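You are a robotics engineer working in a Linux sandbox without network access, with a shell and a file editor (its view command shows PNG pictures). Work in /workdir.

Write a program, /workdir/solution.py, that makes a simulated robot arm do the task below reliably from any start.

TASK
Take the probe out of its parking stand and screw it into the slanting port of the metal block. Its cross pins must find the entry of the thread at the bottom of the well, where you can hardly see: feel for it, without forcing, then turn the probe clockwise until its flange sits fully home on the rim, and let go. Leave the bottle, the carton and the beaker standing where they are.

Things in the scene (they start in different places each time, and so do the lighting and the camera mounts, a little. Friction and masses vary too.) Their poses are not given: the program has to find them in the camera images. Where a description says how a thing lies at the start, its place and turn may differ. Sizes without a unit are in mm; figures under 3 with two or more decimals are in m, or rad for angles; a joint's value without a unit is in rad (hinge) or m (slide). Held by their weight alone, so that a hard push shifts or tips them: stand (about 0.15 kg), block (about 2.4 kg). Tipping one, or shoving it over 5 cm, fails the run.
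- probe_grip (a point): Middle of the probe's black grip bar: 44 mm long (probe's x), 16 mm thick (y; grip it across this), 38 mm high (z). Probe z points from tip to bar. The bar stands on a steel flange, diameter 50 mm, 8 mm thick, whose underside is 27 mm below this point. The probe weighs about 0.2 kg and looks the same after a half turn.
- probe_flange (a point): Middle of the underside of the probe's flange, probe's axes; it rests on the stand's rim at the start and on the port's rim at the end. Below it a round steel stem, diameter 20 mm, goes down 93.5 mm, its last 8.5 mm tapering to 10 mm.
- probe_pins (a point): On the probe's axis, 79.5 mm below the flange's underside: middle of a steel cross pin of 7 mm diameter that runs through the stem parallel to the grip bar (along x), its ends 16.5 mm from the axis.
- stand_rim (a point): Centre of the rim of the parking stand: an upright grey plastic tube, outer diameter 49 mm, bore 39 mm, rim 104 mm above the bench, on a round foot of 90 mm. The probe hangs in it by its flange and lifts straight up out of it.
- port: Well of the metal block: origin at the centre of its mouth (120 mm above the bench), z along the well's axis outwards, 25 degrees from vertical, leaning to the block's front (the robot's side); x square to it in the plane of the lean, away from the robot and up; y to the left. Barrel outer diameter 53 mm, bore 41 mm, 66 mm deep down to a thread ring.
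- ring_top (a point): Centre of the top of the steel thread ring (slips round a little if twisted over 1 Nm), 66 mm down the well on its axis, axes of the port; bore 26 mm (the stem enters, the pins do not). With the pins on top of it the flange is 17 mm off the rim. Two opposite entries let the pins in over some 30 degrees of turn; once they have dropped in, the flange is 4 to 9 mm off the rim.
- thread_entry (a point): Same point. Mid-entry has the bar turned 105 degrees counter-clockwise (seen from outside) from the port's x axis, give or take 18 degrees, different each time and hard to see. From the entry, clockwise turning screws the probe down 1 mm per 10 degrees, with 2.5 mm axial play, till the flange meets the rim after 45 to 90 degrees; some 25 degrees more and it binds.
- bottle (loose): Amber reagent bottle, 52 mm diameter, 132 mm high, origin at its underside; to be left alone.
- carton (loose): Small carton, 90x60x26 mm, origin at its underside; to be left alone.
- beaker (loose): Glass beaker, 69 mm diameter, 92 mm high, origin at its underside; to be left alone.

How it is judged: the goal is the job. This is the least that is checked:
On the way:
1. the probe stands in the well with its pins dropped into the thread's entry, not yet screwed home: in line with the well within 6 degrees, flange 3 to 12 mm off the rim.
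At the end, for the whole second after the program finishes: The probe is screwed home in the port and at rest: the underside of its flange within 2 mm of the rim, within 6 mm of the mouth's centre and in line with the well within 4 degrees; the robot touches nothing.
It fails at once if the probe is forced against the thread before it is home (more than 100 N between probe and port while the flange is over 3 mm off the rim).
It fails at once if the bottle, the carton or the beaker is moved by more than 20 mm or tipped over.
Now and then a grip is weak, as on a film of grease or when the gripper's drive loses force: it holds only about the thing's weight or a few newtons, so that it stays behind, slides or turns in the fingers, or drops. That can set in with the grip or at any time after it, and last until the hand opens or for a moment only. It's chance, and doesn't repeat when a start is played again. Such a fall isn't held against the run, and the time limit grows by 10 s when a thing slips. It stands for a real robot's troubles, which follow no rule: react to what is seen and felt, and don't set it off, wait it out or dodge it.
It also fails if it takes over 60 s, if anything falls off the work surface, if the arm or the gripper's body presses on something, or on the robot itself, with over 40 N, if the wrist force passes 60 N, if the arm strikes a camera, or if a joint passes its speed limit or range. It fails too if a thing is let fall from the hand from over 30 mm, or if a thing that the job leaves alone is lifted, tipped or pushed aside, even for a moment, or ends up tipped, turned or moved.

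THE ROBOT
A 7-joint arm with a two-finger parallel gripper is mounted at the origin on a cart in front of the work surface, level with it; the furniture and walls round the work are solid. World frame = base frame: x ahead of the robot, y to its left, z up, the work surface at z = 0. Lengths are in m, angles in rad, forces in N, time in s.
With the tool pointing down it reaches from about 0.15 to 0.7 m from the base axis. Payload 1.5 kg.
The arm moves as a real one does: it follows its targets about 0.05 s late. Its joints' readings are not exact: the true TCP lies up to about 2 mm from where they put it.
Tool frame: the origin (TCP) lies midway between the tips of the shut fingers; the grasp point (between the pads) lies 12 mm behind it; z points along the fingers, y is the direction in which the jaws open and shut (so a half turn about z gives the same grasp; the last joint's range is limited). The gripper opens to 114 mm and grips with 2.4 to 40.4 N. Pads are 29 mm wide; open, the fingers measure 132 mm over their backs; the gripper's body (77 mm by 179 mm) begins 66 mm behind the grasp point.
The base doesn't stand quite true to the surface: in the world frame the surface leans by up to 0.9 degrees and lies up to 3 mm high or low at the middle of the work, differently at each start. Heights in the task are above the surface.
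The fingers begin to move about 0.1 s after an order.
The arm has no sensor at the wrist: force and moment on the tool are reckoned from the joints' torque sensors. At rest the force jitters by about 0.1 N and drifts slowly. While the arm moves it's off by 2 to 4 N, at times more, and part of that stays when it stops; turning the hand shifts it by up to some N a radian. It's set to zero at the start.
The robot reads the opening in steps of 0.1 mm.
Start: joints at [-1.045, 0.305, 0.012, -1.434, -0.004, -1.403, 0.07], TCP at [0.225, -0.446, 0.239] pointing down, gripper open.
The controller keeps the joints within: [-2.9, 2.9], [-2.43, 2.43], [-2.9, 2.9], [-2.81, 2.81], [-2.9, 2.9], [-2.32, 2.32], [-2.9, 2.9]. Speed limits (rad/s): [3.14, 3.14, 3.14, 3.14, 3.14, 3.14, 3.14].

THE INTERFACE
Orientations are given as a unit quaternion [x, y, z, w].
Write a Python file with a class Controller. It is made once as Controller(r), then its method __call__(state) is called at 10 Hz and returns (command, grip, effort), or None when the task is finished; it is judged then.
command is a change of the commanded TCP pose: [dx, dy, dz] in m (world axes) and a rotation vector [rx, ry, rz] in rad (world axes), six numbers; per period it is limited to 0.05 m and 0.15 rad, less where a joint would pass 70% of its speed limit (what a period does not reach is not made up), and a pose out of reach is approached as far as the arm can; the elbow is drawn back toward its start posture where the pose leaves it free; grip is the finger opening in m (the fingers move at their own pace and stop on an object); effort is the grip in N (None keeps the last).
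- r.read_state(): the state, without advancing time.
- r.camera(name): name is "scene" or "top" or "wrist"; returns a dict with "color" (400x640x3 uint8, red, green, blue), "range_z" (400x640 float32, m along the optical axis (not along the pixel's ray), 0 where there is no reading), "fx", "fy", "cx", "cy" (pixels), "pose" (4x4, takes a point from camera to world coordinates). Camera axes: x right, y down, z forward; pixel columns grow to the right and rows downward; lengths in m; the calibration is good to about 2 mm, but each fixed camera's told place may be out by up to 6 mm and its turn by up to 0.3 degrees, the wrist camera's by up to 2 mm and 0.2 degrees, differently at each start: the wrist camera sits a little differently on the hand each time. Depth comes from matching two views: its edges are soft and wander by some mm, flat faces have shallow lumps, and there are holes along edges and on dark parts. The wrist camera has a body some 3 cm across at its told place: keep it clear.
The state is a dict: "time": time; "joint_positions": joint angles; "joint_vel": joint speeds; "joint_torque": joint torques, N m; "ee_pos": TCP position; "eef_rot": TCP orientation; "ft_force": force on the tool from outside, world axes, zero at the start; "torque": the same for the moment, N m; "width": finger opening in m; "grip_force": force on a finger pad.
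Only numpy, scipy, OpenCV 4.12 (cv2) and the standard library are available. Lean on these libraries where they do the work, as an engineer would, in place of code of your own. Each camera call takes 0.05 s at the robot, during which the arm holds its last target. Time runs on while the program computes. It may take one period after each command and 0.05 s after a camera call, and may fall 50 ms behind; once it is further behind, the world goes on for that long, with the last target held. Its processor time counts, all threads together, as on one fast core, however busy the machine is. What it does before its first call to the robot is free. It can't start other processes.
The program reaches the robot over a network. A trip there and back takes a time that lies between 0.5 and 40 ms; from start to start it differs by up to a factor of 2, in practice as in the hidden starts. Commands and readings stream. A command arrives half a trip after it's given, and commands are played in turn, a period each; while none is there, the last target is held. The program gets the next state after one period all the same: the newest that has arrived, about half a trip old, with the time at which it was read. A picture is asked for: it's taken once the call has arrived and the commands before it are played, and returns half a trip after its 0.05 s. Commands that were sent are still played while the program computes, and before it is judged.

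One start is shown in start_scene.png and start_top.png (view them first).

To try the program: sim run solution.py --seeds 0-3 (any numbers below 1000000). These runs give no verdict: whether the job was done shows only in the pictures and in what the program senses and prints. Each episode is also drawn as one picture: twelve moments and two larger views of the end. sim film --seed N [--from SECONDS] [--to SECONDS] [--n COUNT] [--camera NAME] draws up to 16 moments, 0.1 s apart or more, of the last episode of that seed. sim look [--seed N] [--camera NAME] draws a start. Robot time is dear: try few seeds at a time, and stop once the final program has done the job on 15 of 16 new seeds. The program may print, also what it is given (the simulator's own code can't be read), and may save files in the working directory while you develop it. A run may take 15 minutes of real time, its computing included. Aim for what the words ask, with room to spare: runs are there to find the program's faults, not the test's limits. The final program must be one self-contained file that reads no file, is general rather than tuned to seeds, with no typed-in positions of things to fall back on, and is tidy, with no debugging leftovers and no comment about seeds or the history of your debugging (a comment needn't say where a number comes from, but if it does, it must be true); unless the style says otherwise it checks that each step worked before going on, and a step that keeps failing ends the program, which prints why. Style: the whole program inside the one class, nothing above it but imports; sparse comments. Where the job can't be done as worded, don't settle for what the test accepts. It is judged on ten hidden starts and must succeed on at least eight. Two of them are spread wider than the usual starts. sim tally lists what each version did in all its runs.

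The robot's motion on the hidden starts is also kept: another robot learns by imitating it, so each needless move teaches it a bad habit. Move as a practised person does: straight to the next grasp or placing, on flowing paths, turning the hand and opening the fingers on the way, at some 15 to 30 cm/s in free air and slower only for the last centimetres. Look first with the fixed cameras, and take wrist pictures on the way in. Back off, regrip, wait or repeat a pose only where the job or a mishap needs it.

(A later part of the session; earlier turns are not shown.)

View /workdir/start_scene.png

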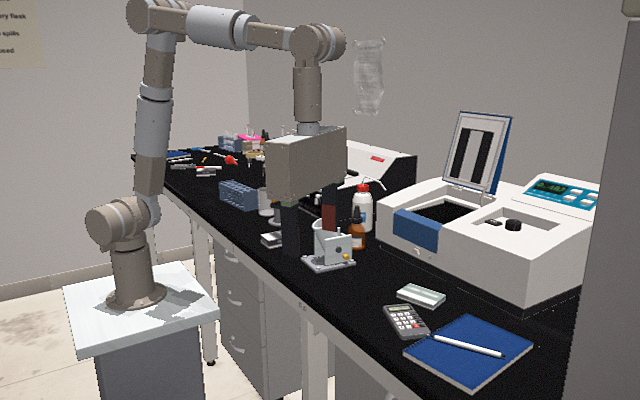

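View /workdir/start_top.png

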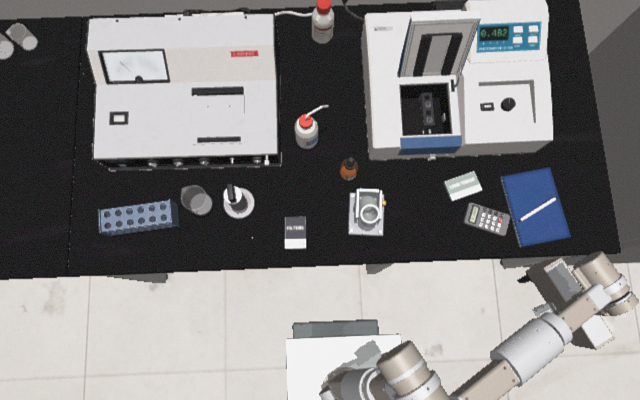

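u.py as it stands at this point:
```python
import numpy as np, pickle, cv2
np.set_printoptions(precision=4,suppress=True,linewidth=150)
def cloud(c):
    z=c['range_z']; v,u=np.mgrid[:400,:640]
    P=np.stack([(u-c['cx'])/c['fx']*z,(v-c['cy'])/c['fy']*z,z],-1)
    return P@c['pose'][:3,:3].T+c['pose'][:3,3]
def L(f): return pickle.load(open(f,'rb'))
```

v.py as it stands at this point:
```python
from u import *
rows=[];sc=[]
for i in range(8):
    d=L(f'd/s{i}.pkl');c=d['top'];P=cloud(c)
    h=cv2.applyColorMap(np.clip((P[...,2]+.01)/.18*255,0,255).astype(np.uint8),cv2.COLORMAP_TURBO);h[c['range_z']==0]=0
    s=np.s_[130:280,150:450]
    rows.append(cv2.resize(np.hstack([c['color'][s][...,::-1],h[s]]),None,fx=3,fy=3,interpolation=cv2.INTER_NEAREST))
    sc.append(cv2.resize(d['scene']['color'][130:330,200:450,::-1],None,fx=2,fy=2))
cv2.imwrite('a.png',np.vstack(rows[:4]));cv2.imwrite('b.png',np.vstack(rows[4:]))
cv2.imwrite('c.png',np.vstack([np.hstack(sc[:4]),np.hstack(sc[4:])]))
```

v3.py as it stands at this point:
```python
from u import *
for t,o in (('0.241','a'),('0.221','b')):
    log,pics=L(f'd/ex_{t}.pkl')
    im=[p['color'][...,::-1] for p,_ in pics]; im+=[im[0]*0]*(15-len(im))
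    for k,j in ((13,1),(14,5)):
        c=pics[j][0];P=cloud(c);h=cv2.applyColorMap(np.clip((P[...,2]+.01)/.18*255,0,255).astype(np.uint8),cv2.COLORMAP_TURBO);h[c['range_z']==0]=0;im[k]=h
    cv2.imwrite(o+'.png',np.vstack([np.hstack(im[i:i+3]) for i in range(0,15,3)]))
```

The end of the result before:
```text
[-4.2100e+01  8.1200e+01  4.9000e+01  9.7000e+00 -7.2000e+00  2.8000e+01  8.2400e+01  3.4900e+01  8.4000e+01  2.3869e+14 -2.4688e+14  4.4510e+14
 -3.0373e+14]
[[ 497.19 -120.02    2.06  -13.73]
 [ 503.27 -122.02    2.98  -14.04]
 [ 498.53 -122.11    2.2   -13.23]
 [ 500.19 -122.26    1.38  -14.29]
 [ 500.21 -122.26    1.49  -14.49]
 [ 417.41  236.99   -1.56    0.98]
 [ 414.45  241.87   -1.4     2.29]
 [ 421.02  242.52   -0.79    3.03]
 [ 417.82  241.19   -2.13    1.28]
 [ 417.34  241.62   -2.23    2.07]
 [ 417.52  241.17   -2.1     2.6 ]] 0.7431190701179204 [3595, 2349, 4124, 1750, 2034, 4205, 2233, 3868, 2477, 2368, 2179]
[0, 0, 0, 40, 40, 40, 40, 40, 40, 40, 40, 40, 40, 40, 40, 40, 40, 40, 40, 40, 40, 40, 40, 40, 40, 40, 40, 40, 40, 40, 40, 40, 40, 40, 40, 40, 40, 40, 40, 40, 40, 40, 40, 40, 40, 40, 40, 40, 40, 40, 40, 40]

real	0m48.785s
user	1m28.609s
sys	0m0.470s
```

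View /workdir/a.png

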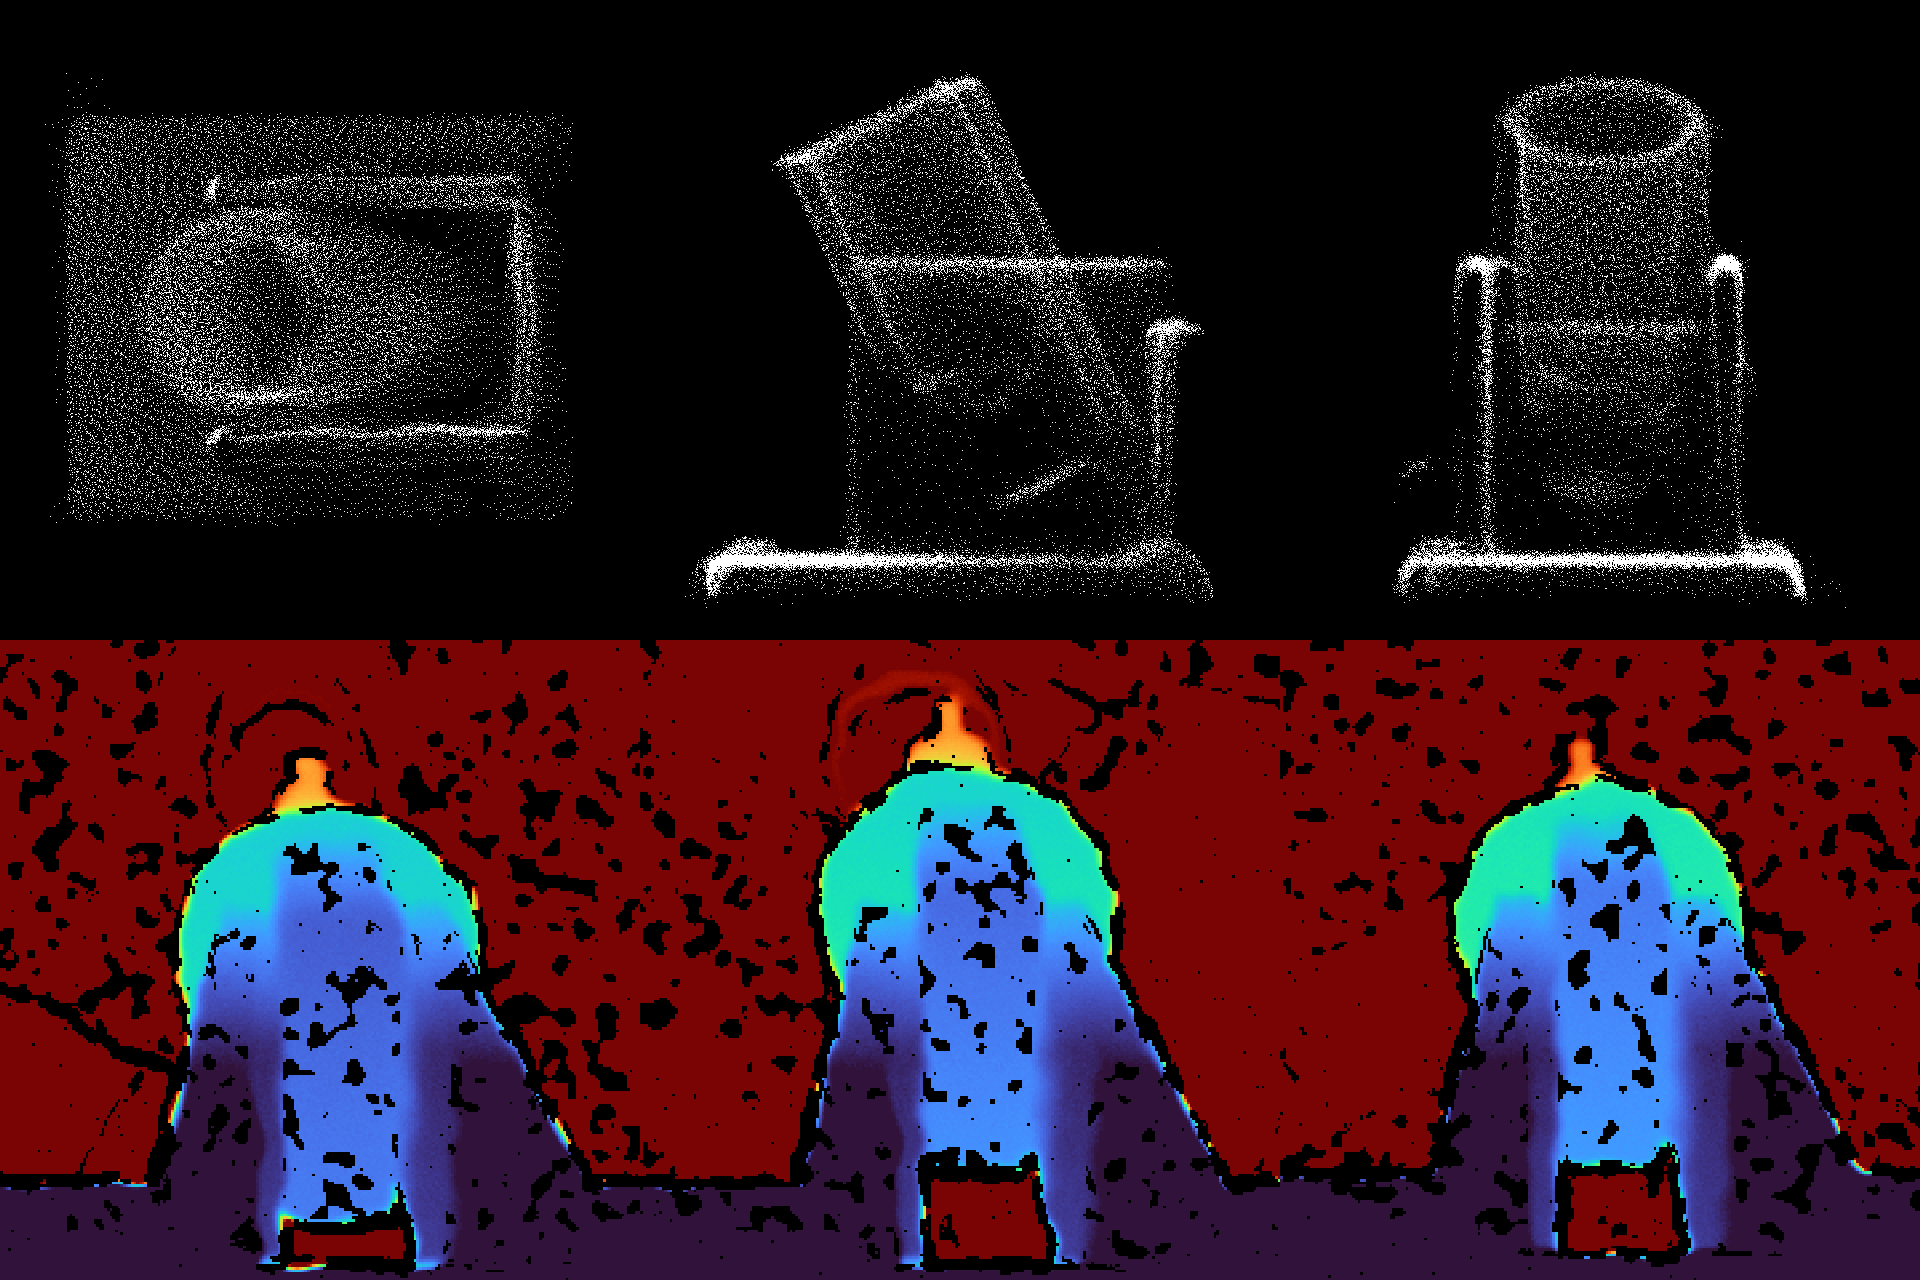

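```bash
cd /workdir; cat > vis.py <<'E'
import itertools
from collections import deque
from types import SimpleNamespace

import cv2
import numpy as np
from scipy.spatial.transform import Rotation


class Controller:
    def __init__(self, r):
        self.r = r
        self.build_models()

    # ---- geometry ----

    @staticmethod
    def pose(shift=(0, 0, 0), turn=(0, 0, 0)):
        T = np.eye(4)
        T[:3, :3] = cv2.Rodrigues(np.array(turn, float))[0]
        T[:3, 3] = shift
        return T

    @staticmethod
    def apply(T, points):
        return points @ T[:3, :3].T + T[:3, 3]

    @staticmethod
    def local(T, points):
        return (points - T[..., None, :3, 3]) @ T[..., :3, :3]

    def build_models(self):
        """Convex parts as (corner points, is dark), from sizes in mm."""
        def box(*spans):
            return np.array(list(itertools.product(*spans))) / 1000

        def rod(radius, *ends):
            angles = np.linspace(0, 2 * np.pi, 24, endpoint=False)
            return np.array([(radius * np.cos(a), radius * np.sin(a), z) for z in ends for a in angles]) / 1000

        # The block's origin is on the bench under the mouth, the probe's under its flange.
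        self.port_in_block = self.pose((0, 0, 0.120), (0, -np.radians(25), 0))
        self.block_parts = [(box((-42, 82), (-49, 49), (1, 9)), False),
                            (box((-7.5, 70), (28, 35.5), (9, 84)), False),
                            (box((-7.5, 70), (-35.5, -28), (9, 84)), False),
                            (box((70, 78), (-28, 28), (9, 68)), False),
                            (self.apply(self.port_in_block, rod(26.5, -90, 0)), False)]
        self.probe_parts = [(box((-22, 22), (-8, 8), (8, 45)), True),
                            (rod(25, 0, 8), False),
                            (rod(10, -85, 0), False),
                            (rod(3.5, -16.5, 16.5)[:, ::-1] - (0, 0, 0.0795), False)]
        self.slipped_holds = np.array([
            self.pose((x, 0, z - 0.012), (0, pitch, 0)) @ self.pose((0, 0, 0.022), (np.pi, 0, 0))
            for x in np.linspace(-0.012, 0.012, 7) for z in np.linspace(0, 0.028, 8)
            for pitch in np.radians(np.linspace(-35, 35, 11))])

    @staticmethod
    def probe_distance(points):
        """Signed distance to the probe's surface of points in its frame."""
        def solid(*excess):
            return np.sqrt(sum(np.maximum(e, 0) ** 2 for e in excess)) + np.minimum(np.maximum.reduce(excess), 0)

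        x, y, z = np.moveaxis(points, -1, 0)
        radius = np.sqrt(x * x + y * y)
        return np.minimum.reduce([solid(abs(x) - 0.022, abs(y) - 0.008, abs(z - 0.027) - 0.019),
                                  solid(radius - 0.025, abs(z - 0.004) - 0.004),
                                  solid(radius - 0.010, abs(z + 0.044) - 0.044),
                                  solid(np.sqrt(y * y + (z + 0.0795) ** 2) - 0.0035, abs(x) - 0.0165)])

    # ---- vision ----

    def look(self, name):
        """Take a picture; add its point cloud (every other pixel) and the bench plane."""
        shot = self.r.camera(name)
        view = SimpleNamespace(pose=shot["pose"], focal=np.array([shot["fx"], shot["fy"]]),
                               centre=np.array([shot["cx"], shot["cy"]]))
        view.grey = cv2.cvtColor(shot["color"], cv2.COLOR_RGB2GRAY).astype(np.float32)
        depth = shot["range_z"]
        kernel = np.ones((5, 5), np.uint8)
        view.nearest = cv2.erode(np.where(depth > 0, depth, np.float32(9)), kernel)
        z = depth[::2, ::2]
        rows, cols = np.ogrid[:depth.shape[0]:2, :depth.shape[1]:2]
        view.cloud = self.apply(view.pose, np.dstack([(cols - shot["cx"]) / shot["fx"] * z,
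                                                      (rows - shot["cy"]) / shot["fy"] * z, z]))
        view.colour, view.shade = shot["color"][::2, ::2], view.grey[::2, ::2]
        view.valid = z > 0
        view.smooth = view.valid & ((cv2.dilate(depth, kernel) - view.nearest)[::2, ::2] < 0.025 * z)

        flat = view.valid & (abs(view.cloud[..., 2]) < 0.025) & (abs(view.cloud[..., :2]).max(2) < 0.75)
        points, shade = view.cloud[flat][::5], view.shade[flat][::5]
        if len(points) < 100:
            raise RuntimeError(f"the {name} camera does not see the bench")
        view.dark = 1.4 * np.percentile(shade, 40) + 20
        points = points[shade < view.dark]
        for _ in range(4):
            basis = np.c_[points[:, :2], np.ones(len(points))]
            view.plane = np.linalg.lstsq(basis, points[:, 2], rcond=None)[0]
            error = points[:, 2] - basis @ view.plane
            points = points[abs(error) < 2.5 * error.std()]
        view.height = view.cloud @ np.r_[-view.plane[:2], 1] - view.plane[2]
        return view

    def on_bench(self, view, xy, yaw, height=0.0):
        a, b, c = view.plane
        return self.pose((*xy, a * xy[0] + b * xy[1] + c + height), (b, -a, 0)) @ self.pose(turn=(0, 0, yaw))

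    def project(self, view, points):
        p = self.local(view.pose, points)
        return p[:, :2] / p[:, 2:] * view.focal + view.centre

    @staticmethod
    def sample(image, pixels, mode=cv2.INTER_LINEAR):
        grid = pixels.reshape(len(pixels), -1, 2).astype(np.float32)
        return cv2.remap(image, grid, None, mode, borderMode=cv2.BORDER_REPLICATE).reshape(pixels.shape[:-1])

    def outline(self, view, parts, T):
        """Visible outline of a model at T: model points, and image normals towards the darker side."""
        cover = np.zeros(view.grey.shape, np.uint8)
        points, normals, dark = [], [], []
        for corners, is_dark in parts:
            pixels = self.project(view, self.apply(T, corners))
            a = cv2.convexHull(pixels.astype(np.float32), returnPoints=False).ravel()
            b = np.roll(a, -1)
            cv2.fillConvexPoly(cover, np.rint(pixels[a]).astype(np.int32), 1)
            sides = pixels[b] - pixels[a]
            lengths = np.linalg.norm(sides, axis=1)
            ends = np.cumsum(lengths)
            along = np.arange(0.5, ends[-1], 2.5)
            i = np.searchsorted(ends, along)
            share = ((ends[i] - along) / lengths[i])[:, None]
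            points.append(corners[a[i]] * share + corners[b[i]] * (1 - share))
            normals.append(sides[i, ::-1] * (1, -1) / lengths[i, None])
            dark.append(np.full(len(i), is_dark))
        points, normals, dark = map(np.concatenate, (points, normals, dark))
        world = self.apply(T, points)
        outside = self.project(view, world) + 2.5 * normals
        seen = dark | (self.sample(cover, outside, cv2.INTER_NEAREST) == 0)
        slack = np.where(dark, 0.85, 0.93)
        seen &= self.sample(view.nearest, outside, cv2.INTER_NEAREST) > slack * self.local(view.pose, world)[:, 2]
        seen &= np.all((outside > 4) & (outside < np.array(cover.shape[::-1]) - 5), axis=1)
        normals[dark] *= -1
        return points[seen], normals[seen]

    def match_edges(self, view, parts, T, reach):
        """Pair the outline with bright-to-black steps within reach pixels."""
        points, normals = self.outline(view, parts, T)
        if not len(points):
            return points, normals, normals, 0.0
        pixels = self.project(view, self.apply(T, points))
        steps = np.arange(-reach - 2, reach + 3)
        line = self.sample(view.grey, pixels[:, None] + steps[:, None] * normals[:, None])
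        before, after = line[:, :-4], line[:, 4:]
        fall = (line[:, 1:-3] - line[:, 3:-1]) * ((after < view.dark) & (before > after + 25))
        best = fall.argmax(1)
        found = fall.max(1) > 15
        near = best[:, None] + np.arange(4)
        slope = np.maximum(np.take_along_axis(-np.diff(line), near, 1), 0.01)
        offset = (slope * (steps[near] + 0.5)).sum(1) / slope.sum(1)
        edges = pixels + offset[:, None] * normals
        return points[found], normals[found], edges[found], np.mean(found & (abs(offset) < 1.5))

    def refine(self, view, parts, T, free, reaches, cloud=None):
        """Fit the free axes of T to the image edges (and the probe's depth points); return it and the share matched."""
        matched = 0.0
        for reach in reaches:
            points, normals, edges, matched = self.match_edges(view, parts, T, reach)

            def residual(pose):
                error = ((self.project(view, self.apply(pose, points)) - edges) * normals).sum(1)
                if cloud is None:
                    return error
                return np.r_[error, self.probe_distance(self.local(pose, cloud)) / 0.0008]

            nudges = [self.pose(d[:3], d[3:]) for d in 1e-4 * np.eye(6)[free]]
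            damping = np.diag(np.repeat([1e4, 25], 3)[free])
            for _ in range(2):
                error = residual(T)
                J = np.array([residual(T @ nudge) - error for nudge in nudges]) / 1e-4
                weighted = J / (1 + (error / (0.35 * reach)) ** 2)
                step = np.zeros(6)
                step[free] = -np.linalg.solve(weighted @ J.T + damping, weighted @ error)
                T = T @ self.pose(step[:3], step[3:])
        return T, matched

    def best_outline(self, view, parts, guesses, span):
        """Slide each guess up to span over the bench; return the pose whose outline fits best."""
        lit = cv2.blur((view.grey > view.dark).astype(np.float32), (3, 3))
        shifts = np.array([(x, y, 0) for x in np.linspace(-span, span, 13) for y in np.linspace(-span, span, 13)])
        best, best_score = guesses[0], -np.inf
        for T in guesses:
            points, normals = self.outline(view, parts, T)
            if len(points) < 10:
                continue
            world = self.apply(T, points)
            pixels = self.project(view, world)
            flow = np.array([self.project(view, world + 0.01 * axis) - pixels for axis in T[:3, :3].T]) / 0.01
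            pixels = pixels + np.tensordot(shifts, flow, 1)
            score = (self.sample(lit, pixels - 2 * normals) - self.sample(lit, pixels + 2 * normals)).mean(1)
            if score.max() > best_score:
                best, best_score = T @ self.pose(shifts[score.argmax()]), score.max()
        return best

    def tall_things(self, view):
        """Small, colourless, free-standing things within reach: (xy of the top, height, brightness)."""
        tall = view.valid & (view.height > 0.085)
        count, labels = cv2.connectedComponents(cv2.morphologyEx(tall.astype(np.uint8), cv2.MORPH_CLOSE, np.ones((3, 3))))
        labels, xy, height = labels[tall], view.cloud[tall][:, :2], view.height[tall]
        shade, tint = view.shade[tall], np.ptp(view.colour[tall], axis=1)
        for label in range(1, count):
            own = np.flatnonzero(labels == label)
            if len(own) < 5 or np.ptp(xy[own], axis=0).max() > 0.13 or tint[own].mean() > 25:
                continue
            top = np.percentile(height[own], 92)
            middle = xy[own[height[own] > top - 0.025]].mean(0)
            if 0.25 < np.linalg.norm(middle) < 0.75:
                yield middle, top, np.median(shade[own])

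    def survey(self):
        """Rough poses of the parked probe and the block from the top camera."""
        view = self.look("top")
        probes, blocks = [], []
        for xy, top, shade in self.tall_things(view):
            if 0.125 < top < 0.17:
                guesses = [self.on_bench(view, xy, yaw, 0.104) for yaw in np.radians(np.arange(-60, 120, 15))]
                guess = self.best_outline(view, self.probe_parts[:2], guesses, 0.012)
                probes.append(self.refine(view, self.probe_parts[:2], guess, [0, 1, 5], (1, 1)))
            if top < 0.135 and shade > 1.5 * view.dark:
                guesses = [self.on_bench(view, xy, yaw) for yaw in np.radians(np.arange(-50, 51, 10))]
                guess = self.best_outline(view, self.block_parts, guesses, 0.033)
                blocks.append(self.refine(view, self.block_parts, guess, [0, 1, 5], (3, 2, 2)))
        return view,probes,blocks

    @staticmethod
    def yaw(T):
        return np.arctan2(T[1, 0], T[0, 0])

    def locate_block(self, view):
        guess = self.on_bench(view, self.block[:2, 3], self.yaw(self.block))
        guess = self.best_outline(view, self.block_parts, [guess], 0.018)
        return self.refine(view, self.block_parts, guess, [0, 1, 5], (6, 3, 2))

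    def points_near(self, view, centre, radius):
        """Sound depth points round a place, without the bench and the gripper."""
        offset = view.cloud - centre
        points = view.cloud[view.smooth & (view.height > 0.008) & (np.einsum("ijk,ijk->ij", offset, offset) < radius ** 2)]
        x, y, z = self.local(view.pose @ self.hand_in_camera, points).T
        finger = (abs(x) < 0.019) & (abs(abs(y) - self.state["width"] / 2 - 0.008) < 0.011) & (z < 0.001)
        return points[~finger & (z > -0.055)]

    @staticmethod
    def thin(points, count):
        return points[::len(points) // count + 1]

    def fit_probe(self, view, guesses, points, free):
        """Refine the guess that best explains the depth points; None if the probe is not there."""
        distance = self.probe_distance(self.local(guesses, self.thin(points, 130)).astype(np.float32))
        T = guesses[np.minimum(abs(distance), 0.005).sum(1).argmin()]
        for margin, reaches in ((0.008, (12, 8, 5)), (0.003, (3, 2))):
            own = points[abs(self.probe_distance(self.local(T, points))) < margin]
            if len(own) < 60:
                return None
            T, matched = self.refine(view, self.probe_parts, T, free, reaches, self.thin(own, 400))
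        self.dbg=(matched,len(own),len(points))
        return T

    def locate_held_probe(self, view):
        hand = view.pose @ self.hand_in_camera
        points = self.points_near(view, hand[:3, 3], 0.055)
        return self.fit_probe(view, hand @ self.slipped_holds, points, [0, 1, 2, 4])

    def locate_parked_probe(self, view):
        points = self.points_near(view, self.on_bench(view, self.stand[:2, 3], 0, 0.135)[:3, 3], 0.05)
        top = points[points[:, 2] > self.on_bench(view, self.stand[:2, 3], 0, 0.140)[2, 3]]
        if len(top) < 15:
            return None
        guesses = np.array([self.on_bench(view, top[:, :2].mean(0), yaw, 0.104) for yaw in np.radians(np.arange(-60, 120, 6))])
        return self.fit_probe(view, guesses, points, [0, 1, 2, 5])
E
cat > t1.py <<'E'
import os;os.environ['OPENBLAS_NUM_THREADS']='1'
from u import *
import time
from vis import *
np.set_printoptions(precision=2)
class R:
    def camera(s,n): return s.c
r=R();C=Controller(r);tiles=[]
def show(T): return np.r_[T[:3,3]*1e3,Rotation.from_matrix(T[:3,:3]).as_euler('xyz',degrees=True)]
def draw(v,parts,T,h):
    p,n=C.outline(v,parts,T);px=C.project(v,C.apply(T,p));o=((px.min(0)+px.max(0))/2-h).astype(int);k=200/h
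    im=cv2.warpAffine(r.c['color'][...,::-1],np.array([[k,0,-k*o[0]],[0,k,-k*o[1]]]),(400,400))
    for q in px: cv2.circle(im,tuple(np.rint((q-o)*k).astype(int)),1,(0,0,255),-1)
    tiles.append(im)
def save(f,n=5):
    while len(tiles)%n: tiles.append(tiles[0]*0)
    cv2.imwrite(f,np.vstack([np.hstack(tiles[i:i+n]) for i in range(0,len(tiles),n)]));tiles.clear()
if __name__=='__main__':
  S={}
  for i in range(8):
    r.c=L(f'd/s{i}.pkl')['top'];t=time.process_time();v,p,b=C.survey();print(i,'%.3f'%(time.process_time()-t))
    for T,m in p: print('  P',show(T),m);draw(v,C.probe_parts[:2],T,25)
    for T,m in b: print('  B',show(T),m);draw(v,C.block_parts,T,35)
    S[i]=p[0][0],b[0][0]
  save('a.png',4)
  for s,t in((0,'0.241'),(3,'0.221')):
    pics=L(f'd/ex_{t}.pkl')[1];C.stand,C.block=S[s]
    d=L(f'd/s{s}.pkl');C.hand_in_camera=np.linalg.inv(d['wrist']['pose'])@C.pose(d['st']['ee_pos'],Rotation.from_quat(d['st']['eef_rot']).as_rotvec());print(show(np.linalg.inv(C.hand_in_camera)))
    for i,(c,st) in enumerate(pics):
        r.c=c;C.state=st;t=time.process_time();v=C.look('wrist');t1=time.process_time()
        if i in(0,1,2,11,12): T,m=C.locate_block(v);print(i,'B',show(T),m,time.process_time()-t1);i!=11 and draw(v,C.block_parts,T,100)
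        t2=time.process_time()
        if i in(3,4,5,6): T=C.locate_parked_probe(v);print(i,'S',show(T),C.dbg,time.process_time()-t2);i in(3,5) and draw(v,C.probe_parts,T,70)
        if i>6: T=C.locate_held_probe(v);print(i,'H',show(np.linalg.inv(v.pose@C.hand_in_camera)@T),C.dbg,t1-t,time.process_time()-t2);i in(7,8,10,12) and draw(v,C.probe_parts,T,100)
  save('b.png')
E
python3 t1.py; python3 -c "
from u import *
from scipy.spatial.transform import Rotation as Ro
for t in ('0.241','0.221'):
  log=L(f'd/ex_{t}.pkl')[0]
  for i in (0,1,2,32,50,78,100,120,155,195,200,205,210,215,220,225,230,235,240): s,p,q=log[i];print(i,(p-s['ee_pos'])*1e3,np.degrees((Ro.from_quat(q)*Ro.from_quat(s['eef_rot']).inv()).as_rotvec()),s['joint_torque'][6].round(3),(s['torque']@Ro.from_quat(q).as_matrix()[:,2]).round(3))
"
```

View /workdir/a.png

View /workdir/b.png

```text
0 0.045
  P [500.69 303.79 111.37   0.32  -0.38  33.88] 0.5581395348837209
  B [ 505.61 -122.62    3.81    0.5    -0.02  -13.21] 0.9102564102564102
  B [ 505.62 -122.62    3.81    0.5    -0.02  -13.19] 0.9102564102564102
1 0.027
  P [ 472.5  -211.6   101.65   -0.13    0.43  -31.86] 0.6136363636363636
  B [443.19 125.86  -1.42   0.21   0.4   12.56] 0.9076923076923077
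2 0.027
  P [445.51 286.4  105.19   0.65  -0.38  13.58] 0.6046511627906976
  B [ 505.78 -167.45   -4.33    0.75   -0.07  -11.37] 0.9367088607594937
3 0.026
  P [ 436.42 -142.84  106.34   -0.06   -0.87    1.77] 0.5555555555555556
  B [419.55 237.48   1.85  -0.06  -0.87   1.87] 0.9620253164556962
4 0.027
  P [442.89 164.22  99.02  -0.18   0.33  -1.03] 0.6666666666666666
  B [ 494.23 -206.01   -4.14   -0.24    0.29  -12.14] 0.9285714285714286
5 0.036
  P [ 505.15 -212.65   92.93    0.7     0.27  -18.7 ] 0.7142857142857143
  B [534.18 145.17  -6.41   0.74   0.11  -6.52] 0.8857142857142857
  B [534.17 145.11  -6.41   0.74   0.11  -6.52] 0.8714285714285714
6 0.035
  P [488.26 160.99 110.72  -0.25   0.4  -28.12] 0.7333333333333333
  B [ 500.38 -178.6     6.78   -0.05    0.47   -3.42] 0.9259259259259259
  B [ 500.35 -178.6     6.78   -0.05    0.47   -3.41] 0.9375
7 0.026
  P [ 512.49 -191.2   105.73    1.07   -0.23  -34.8 ] 0.6976744186046512
  B [425.85 253.53   6.35   0.86  -0.68  -8.13] 0.9529411764705882
[  69.21   -7.97 -165.54  -14.13   -0.03   90.  ]
0 B [ 499.46 -120.12    2.02    0.68    0.34  -14.05] 0.8994082840236687 0.005447297999999989
1 B [ 498.75 -120.68    1.8     0.61    0.44  -13.53] 0.7399103139013453 0.005354407999999977
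2 B [ 499.73 -121.93    2.03    0.31    0.49  -13.7 ] 0.7873303167420814 0.004459247999999971
3 S [491.87 303.29 109.72   0.61   0.08  31.51] (np.float64(0.4031413612565445), 775, 775) 0.010566956000000016
4 S [492.09 303.48 109.67   0.62   0.02  33.32] (np.float64(0.52), 606, 606) 0.010450296000000026
5 S [491.94 303.59 109.71   0.62   0.01  33.45] (np.float64(0.5549132947976878), 587, 587) 0.010370706000000007
6 S [492.76 303.72 109.79   0.62   0.03  33.75] (np.float64(0.48872180451127817), 1630, 1630) 0.01155045499999996
7 H [ -0.46   0.13  13.55 180.     0.73   0.  ] (np.float64(0.4756756756756757), 946, 946) 0.008317606999999949 0.012286725000000054
8 H [ -0.06   0.18  13.73 180.    -0.1    0.  ] (np.float64(0.5047619047619047), 900, 900) 0.006895667999999855 0.01294095499999992
9 H [ -0.25   0.12  13.61 180.     0.81   0.  ] (np.float64(0.5450236966824644), 902, 902) 0.006953056999999818 0.012656584999999998
10 H [  4.32   0.03  17.6  180.     5.17   0.  ] (np.float64(0.46543778801843316), 939, 939) 0.006795467999999971 0.012561414999999965
11 B [ 500.1  -122.      1.12    0.34    0.43  -14.06] 0.9444444444444444 0.004312327999999921
11 H [  5.58   0.05  19.74 180.     4.34   0.  ] (np.float64(0.34615384615384615), 975, 975) 0.006577148000000088 0.012686034999999984
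12 B [ 500.48 -121.61    1.14    0.35    0.38  -14.15] 0.925 0.004749568000000037
12 H [  5.53   0.04  19.81 180.     4.56   0.  ] (np.float64(0.4224137931034483), 1046, 1047) 0.006516768000000006 0.01231850500000009
[  69.21   -7.98 -165.51  -14.12   -0.03   90.  ]
0 B [417.79 244.66  -1.77   0.33  -0.67   2.33] 0.8268156424581006 0.004989567999999833
1 B [416.28 242.74  -1.78   0.22  -0.64   2.37] 0.7927461139896373 0.004789417999999879
2 B [416.67 242.83  -1.5    0.02  -0.6    2.23] 0.8046511627906977 0.0052899580000000945
3 S [ 445.63 -121.45  100.92   -0.55   -0.37   90.86] (np.float64(0.10365853658536585), 344, 369) 0.010390815999999914
4 S [ 432.65 -136.87  100.85    0.4    -0.61    3.98] (np.float64(0.5240963855421686), 513, 513) 0.010852005000000053
5 S [ 432.98 -136.92  100.93    0.42   -0.6     2.92] (np.float64(0.5416666666666666), 521, 521) 0.010754845999999985
6 S [ 433.9  -137.21  101.01    0.42   -0.61    2.79] (np.float64(0.6031746031746031), 1420, 1420) 0.011566076000000036
7 H [  2.79  -0.72  23.7  180.    -0.01   0.  ] (np.float64(0.26424870466321243), 933, 937) 0.007334885999999985 0.012233585000000158
8 H [  1.98  -0.48  23.71 180.     0.56   0.  ] (np.float64(0.3691588785046729), 862, 862) 0.0069158179999999625 0.012300184999999964
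9 H [  2.04  -0.62  23.6  180.     0.69   0.  ] (np.float64(0.3925233644859813), 893, 893) 0.006664527999999947 0.012227884999999938
10 H [  1.91  -0.6   23.65 180.     0.97   0.  ] (np.float64(0.5694444444444444), 876, 876) 0.006291298000000056 0.01291044500000016
11 B [417.12 241.93  -2.6    0.05  -0.68   1.95] 0.8781725888324873 0.004551578000000056
11 H [  1.99  -0.55  23.7  180.     0.9    0.  ] (np.float64(0.5514018691588785), 885, 885) 0.006119288000000056 0.012558705000000003
12 B [417.05 241.63  -2.61   0.03  -0.78   2.24] 0.9523809523809523 0.004146948000000039
12 H [  1.82  -0.52  23.61 180.     1.     0.  ] (np.float64(0.4838709677419355), 910, 910) 0.006252597999999887 0.01213539599999991
0 [0.8507 1.0426 0.0057] [-0.0008  0.0007  0.205 ] 0.025 0.006
1 [ 3.2794  4.0396 -0.1174] [0.0055 0.0171 0.8007] -0.055 0.02
2 [ 7.312   8.8963 -1.1776] [ 0.1578 -0.012   1.6766] -0.128 0.049
32 [ 3.5723  1.6804 -0.3307] [ 0.3665 -0.0516  0.2925] 0.16 -0.202
50 [ 3.4964  2.6053 -1.4026] [0.0999 0.31   1.2656] 0.342 -0.391
78 [ 3.7681  0.6771 -0.1809] [0.2996 0.1623 1.1738] 0.277 -0.302
100 [4.5445 1.3657 0.3742] [0.326  0.0057 1.0031] 0.207 -0.261
120 [ 3.6272  1.3516 -0.381 ] [0.2895 0.113  1.1589] 0.148 -0.213
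155 [ 4.6403  2.8793 -0.4332] [-0.528   0.3281  1.1713] 0.218 -0.285
195 [ 5.3378  1.0146 -4.2331] [-0.5228  0.4049  1.0082] 0.218 -0.262
200 [ 4.3836  1.2046 -2.1427] [-0.5234  0.4052  1.0093] 0.276 -0.355
205 [ 3.506   1.3838 -0.2435] [-0.5237  0.4035  1.0106] 0.171 -0.258
210 [3.477  1.3856 0.0306] [ 0.5684  0.1606 -1.354 ] 0.383 -0.293
215 [3.377  1.3252 1.0311] [ 2.5444 -0.3382 -5.5418] 0.406 -0.356
220 [3.1978 1.142  1.7443] [ 3.6123 -0.6449 -7.6916] 0.374 -0.314
225 [2.6817 1.1178 1.5371] [ 3.7838 -0.6745 -7.8102] 0.368 -0.295
230 [2.7338 1.3022 1.542 ] [ 2.9129 -0.6468 -5.7438] 0.258 -0.234
235 [3.042  1.4039 1.7749] [ 1.0263 -0.4039 -1.5837] 0.221 -0.116
240 [4.1333 1.1774 1.2975] [-0.3438 -0.1487  1.3559] 0.169 -0.149
0 [0.5921 2.2273 0.0115] [-0.0013 -0.      0.2051] 0.028 0.008
1 [ 2.2417  8.6051 -0.4385] [0.0552 0.0275 0.782 ] -0.021 0.038
2 [ 5.7905 16.6092 -1.2845] [ 0.1591 -0.0376  1.5878] 0.012 -0.0
32 [ 2.8102  4.0885 -2.2649] [0.4039 0.2654 0.3898] -0.141 0.107
50 [ 2.8987  3.447  -1.8581] [-0.1599  0.2737  0.9921] -0.028 -0.041
78 [ 2.6235  3.9782 -1.7958] [0.3089 0.2196 1.3635] -0.001 0.062
100 [ 3.378   2.8212 -0.9281] [0.2788 0.0539 1.1126] 0.042 0.023
120 [ 2.8571  2.8808 -2.0306] [0.3036 0.1898 1.1238] 0.06 0.01
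155 [ 2.3903  6.0017 -0.5572] [-0.6295  0.0639  1.176 ] 0.177 -0.121
195 [ 4.6228  2.8965 -5.8138] [-0.7606  0.1801  0.8831] 0.168 -0.114
200 [ 3.7009  2.9013 -3.8101] [-0.7605  0.1788  0.8836] 0.103 -0.033
205 [ 2.9278  2.9428 -1.9401] [-0.7558  0.1748  0.8788] 0.125 -0.073
210 [ 3.1118  3.1447 -1.5396] [ 0.3245  0.158  -1.3642] 0.119 -0.083
215 [ 2.8129  3.1894 -1.7651] [ 2.2226  0.2434 -5.3273] 0.142 -0.082
220 [ 2.4082  2.2255 -2.2443] [ 3.2562  0.3807 -7.4093] 0.076 -0.015
225 [ 2.2564  2.0292 -2.4649] [ 3.4745  0.4077 -7.4879] 0.073 -0.0
230 [ 2.4398  2.3756 -2.4017] [ 2.8004  0.3453 -5.6524] 0.14 -0.055
235 [ 2.6794  2.9732 -2.0402] [ 1.209   0.267  -1.9203] -0.005 0.098
240 [ 3.2651  3.5874 -1.1268] [-0.096   0.1404  1.1516] 0.035 0.042
```

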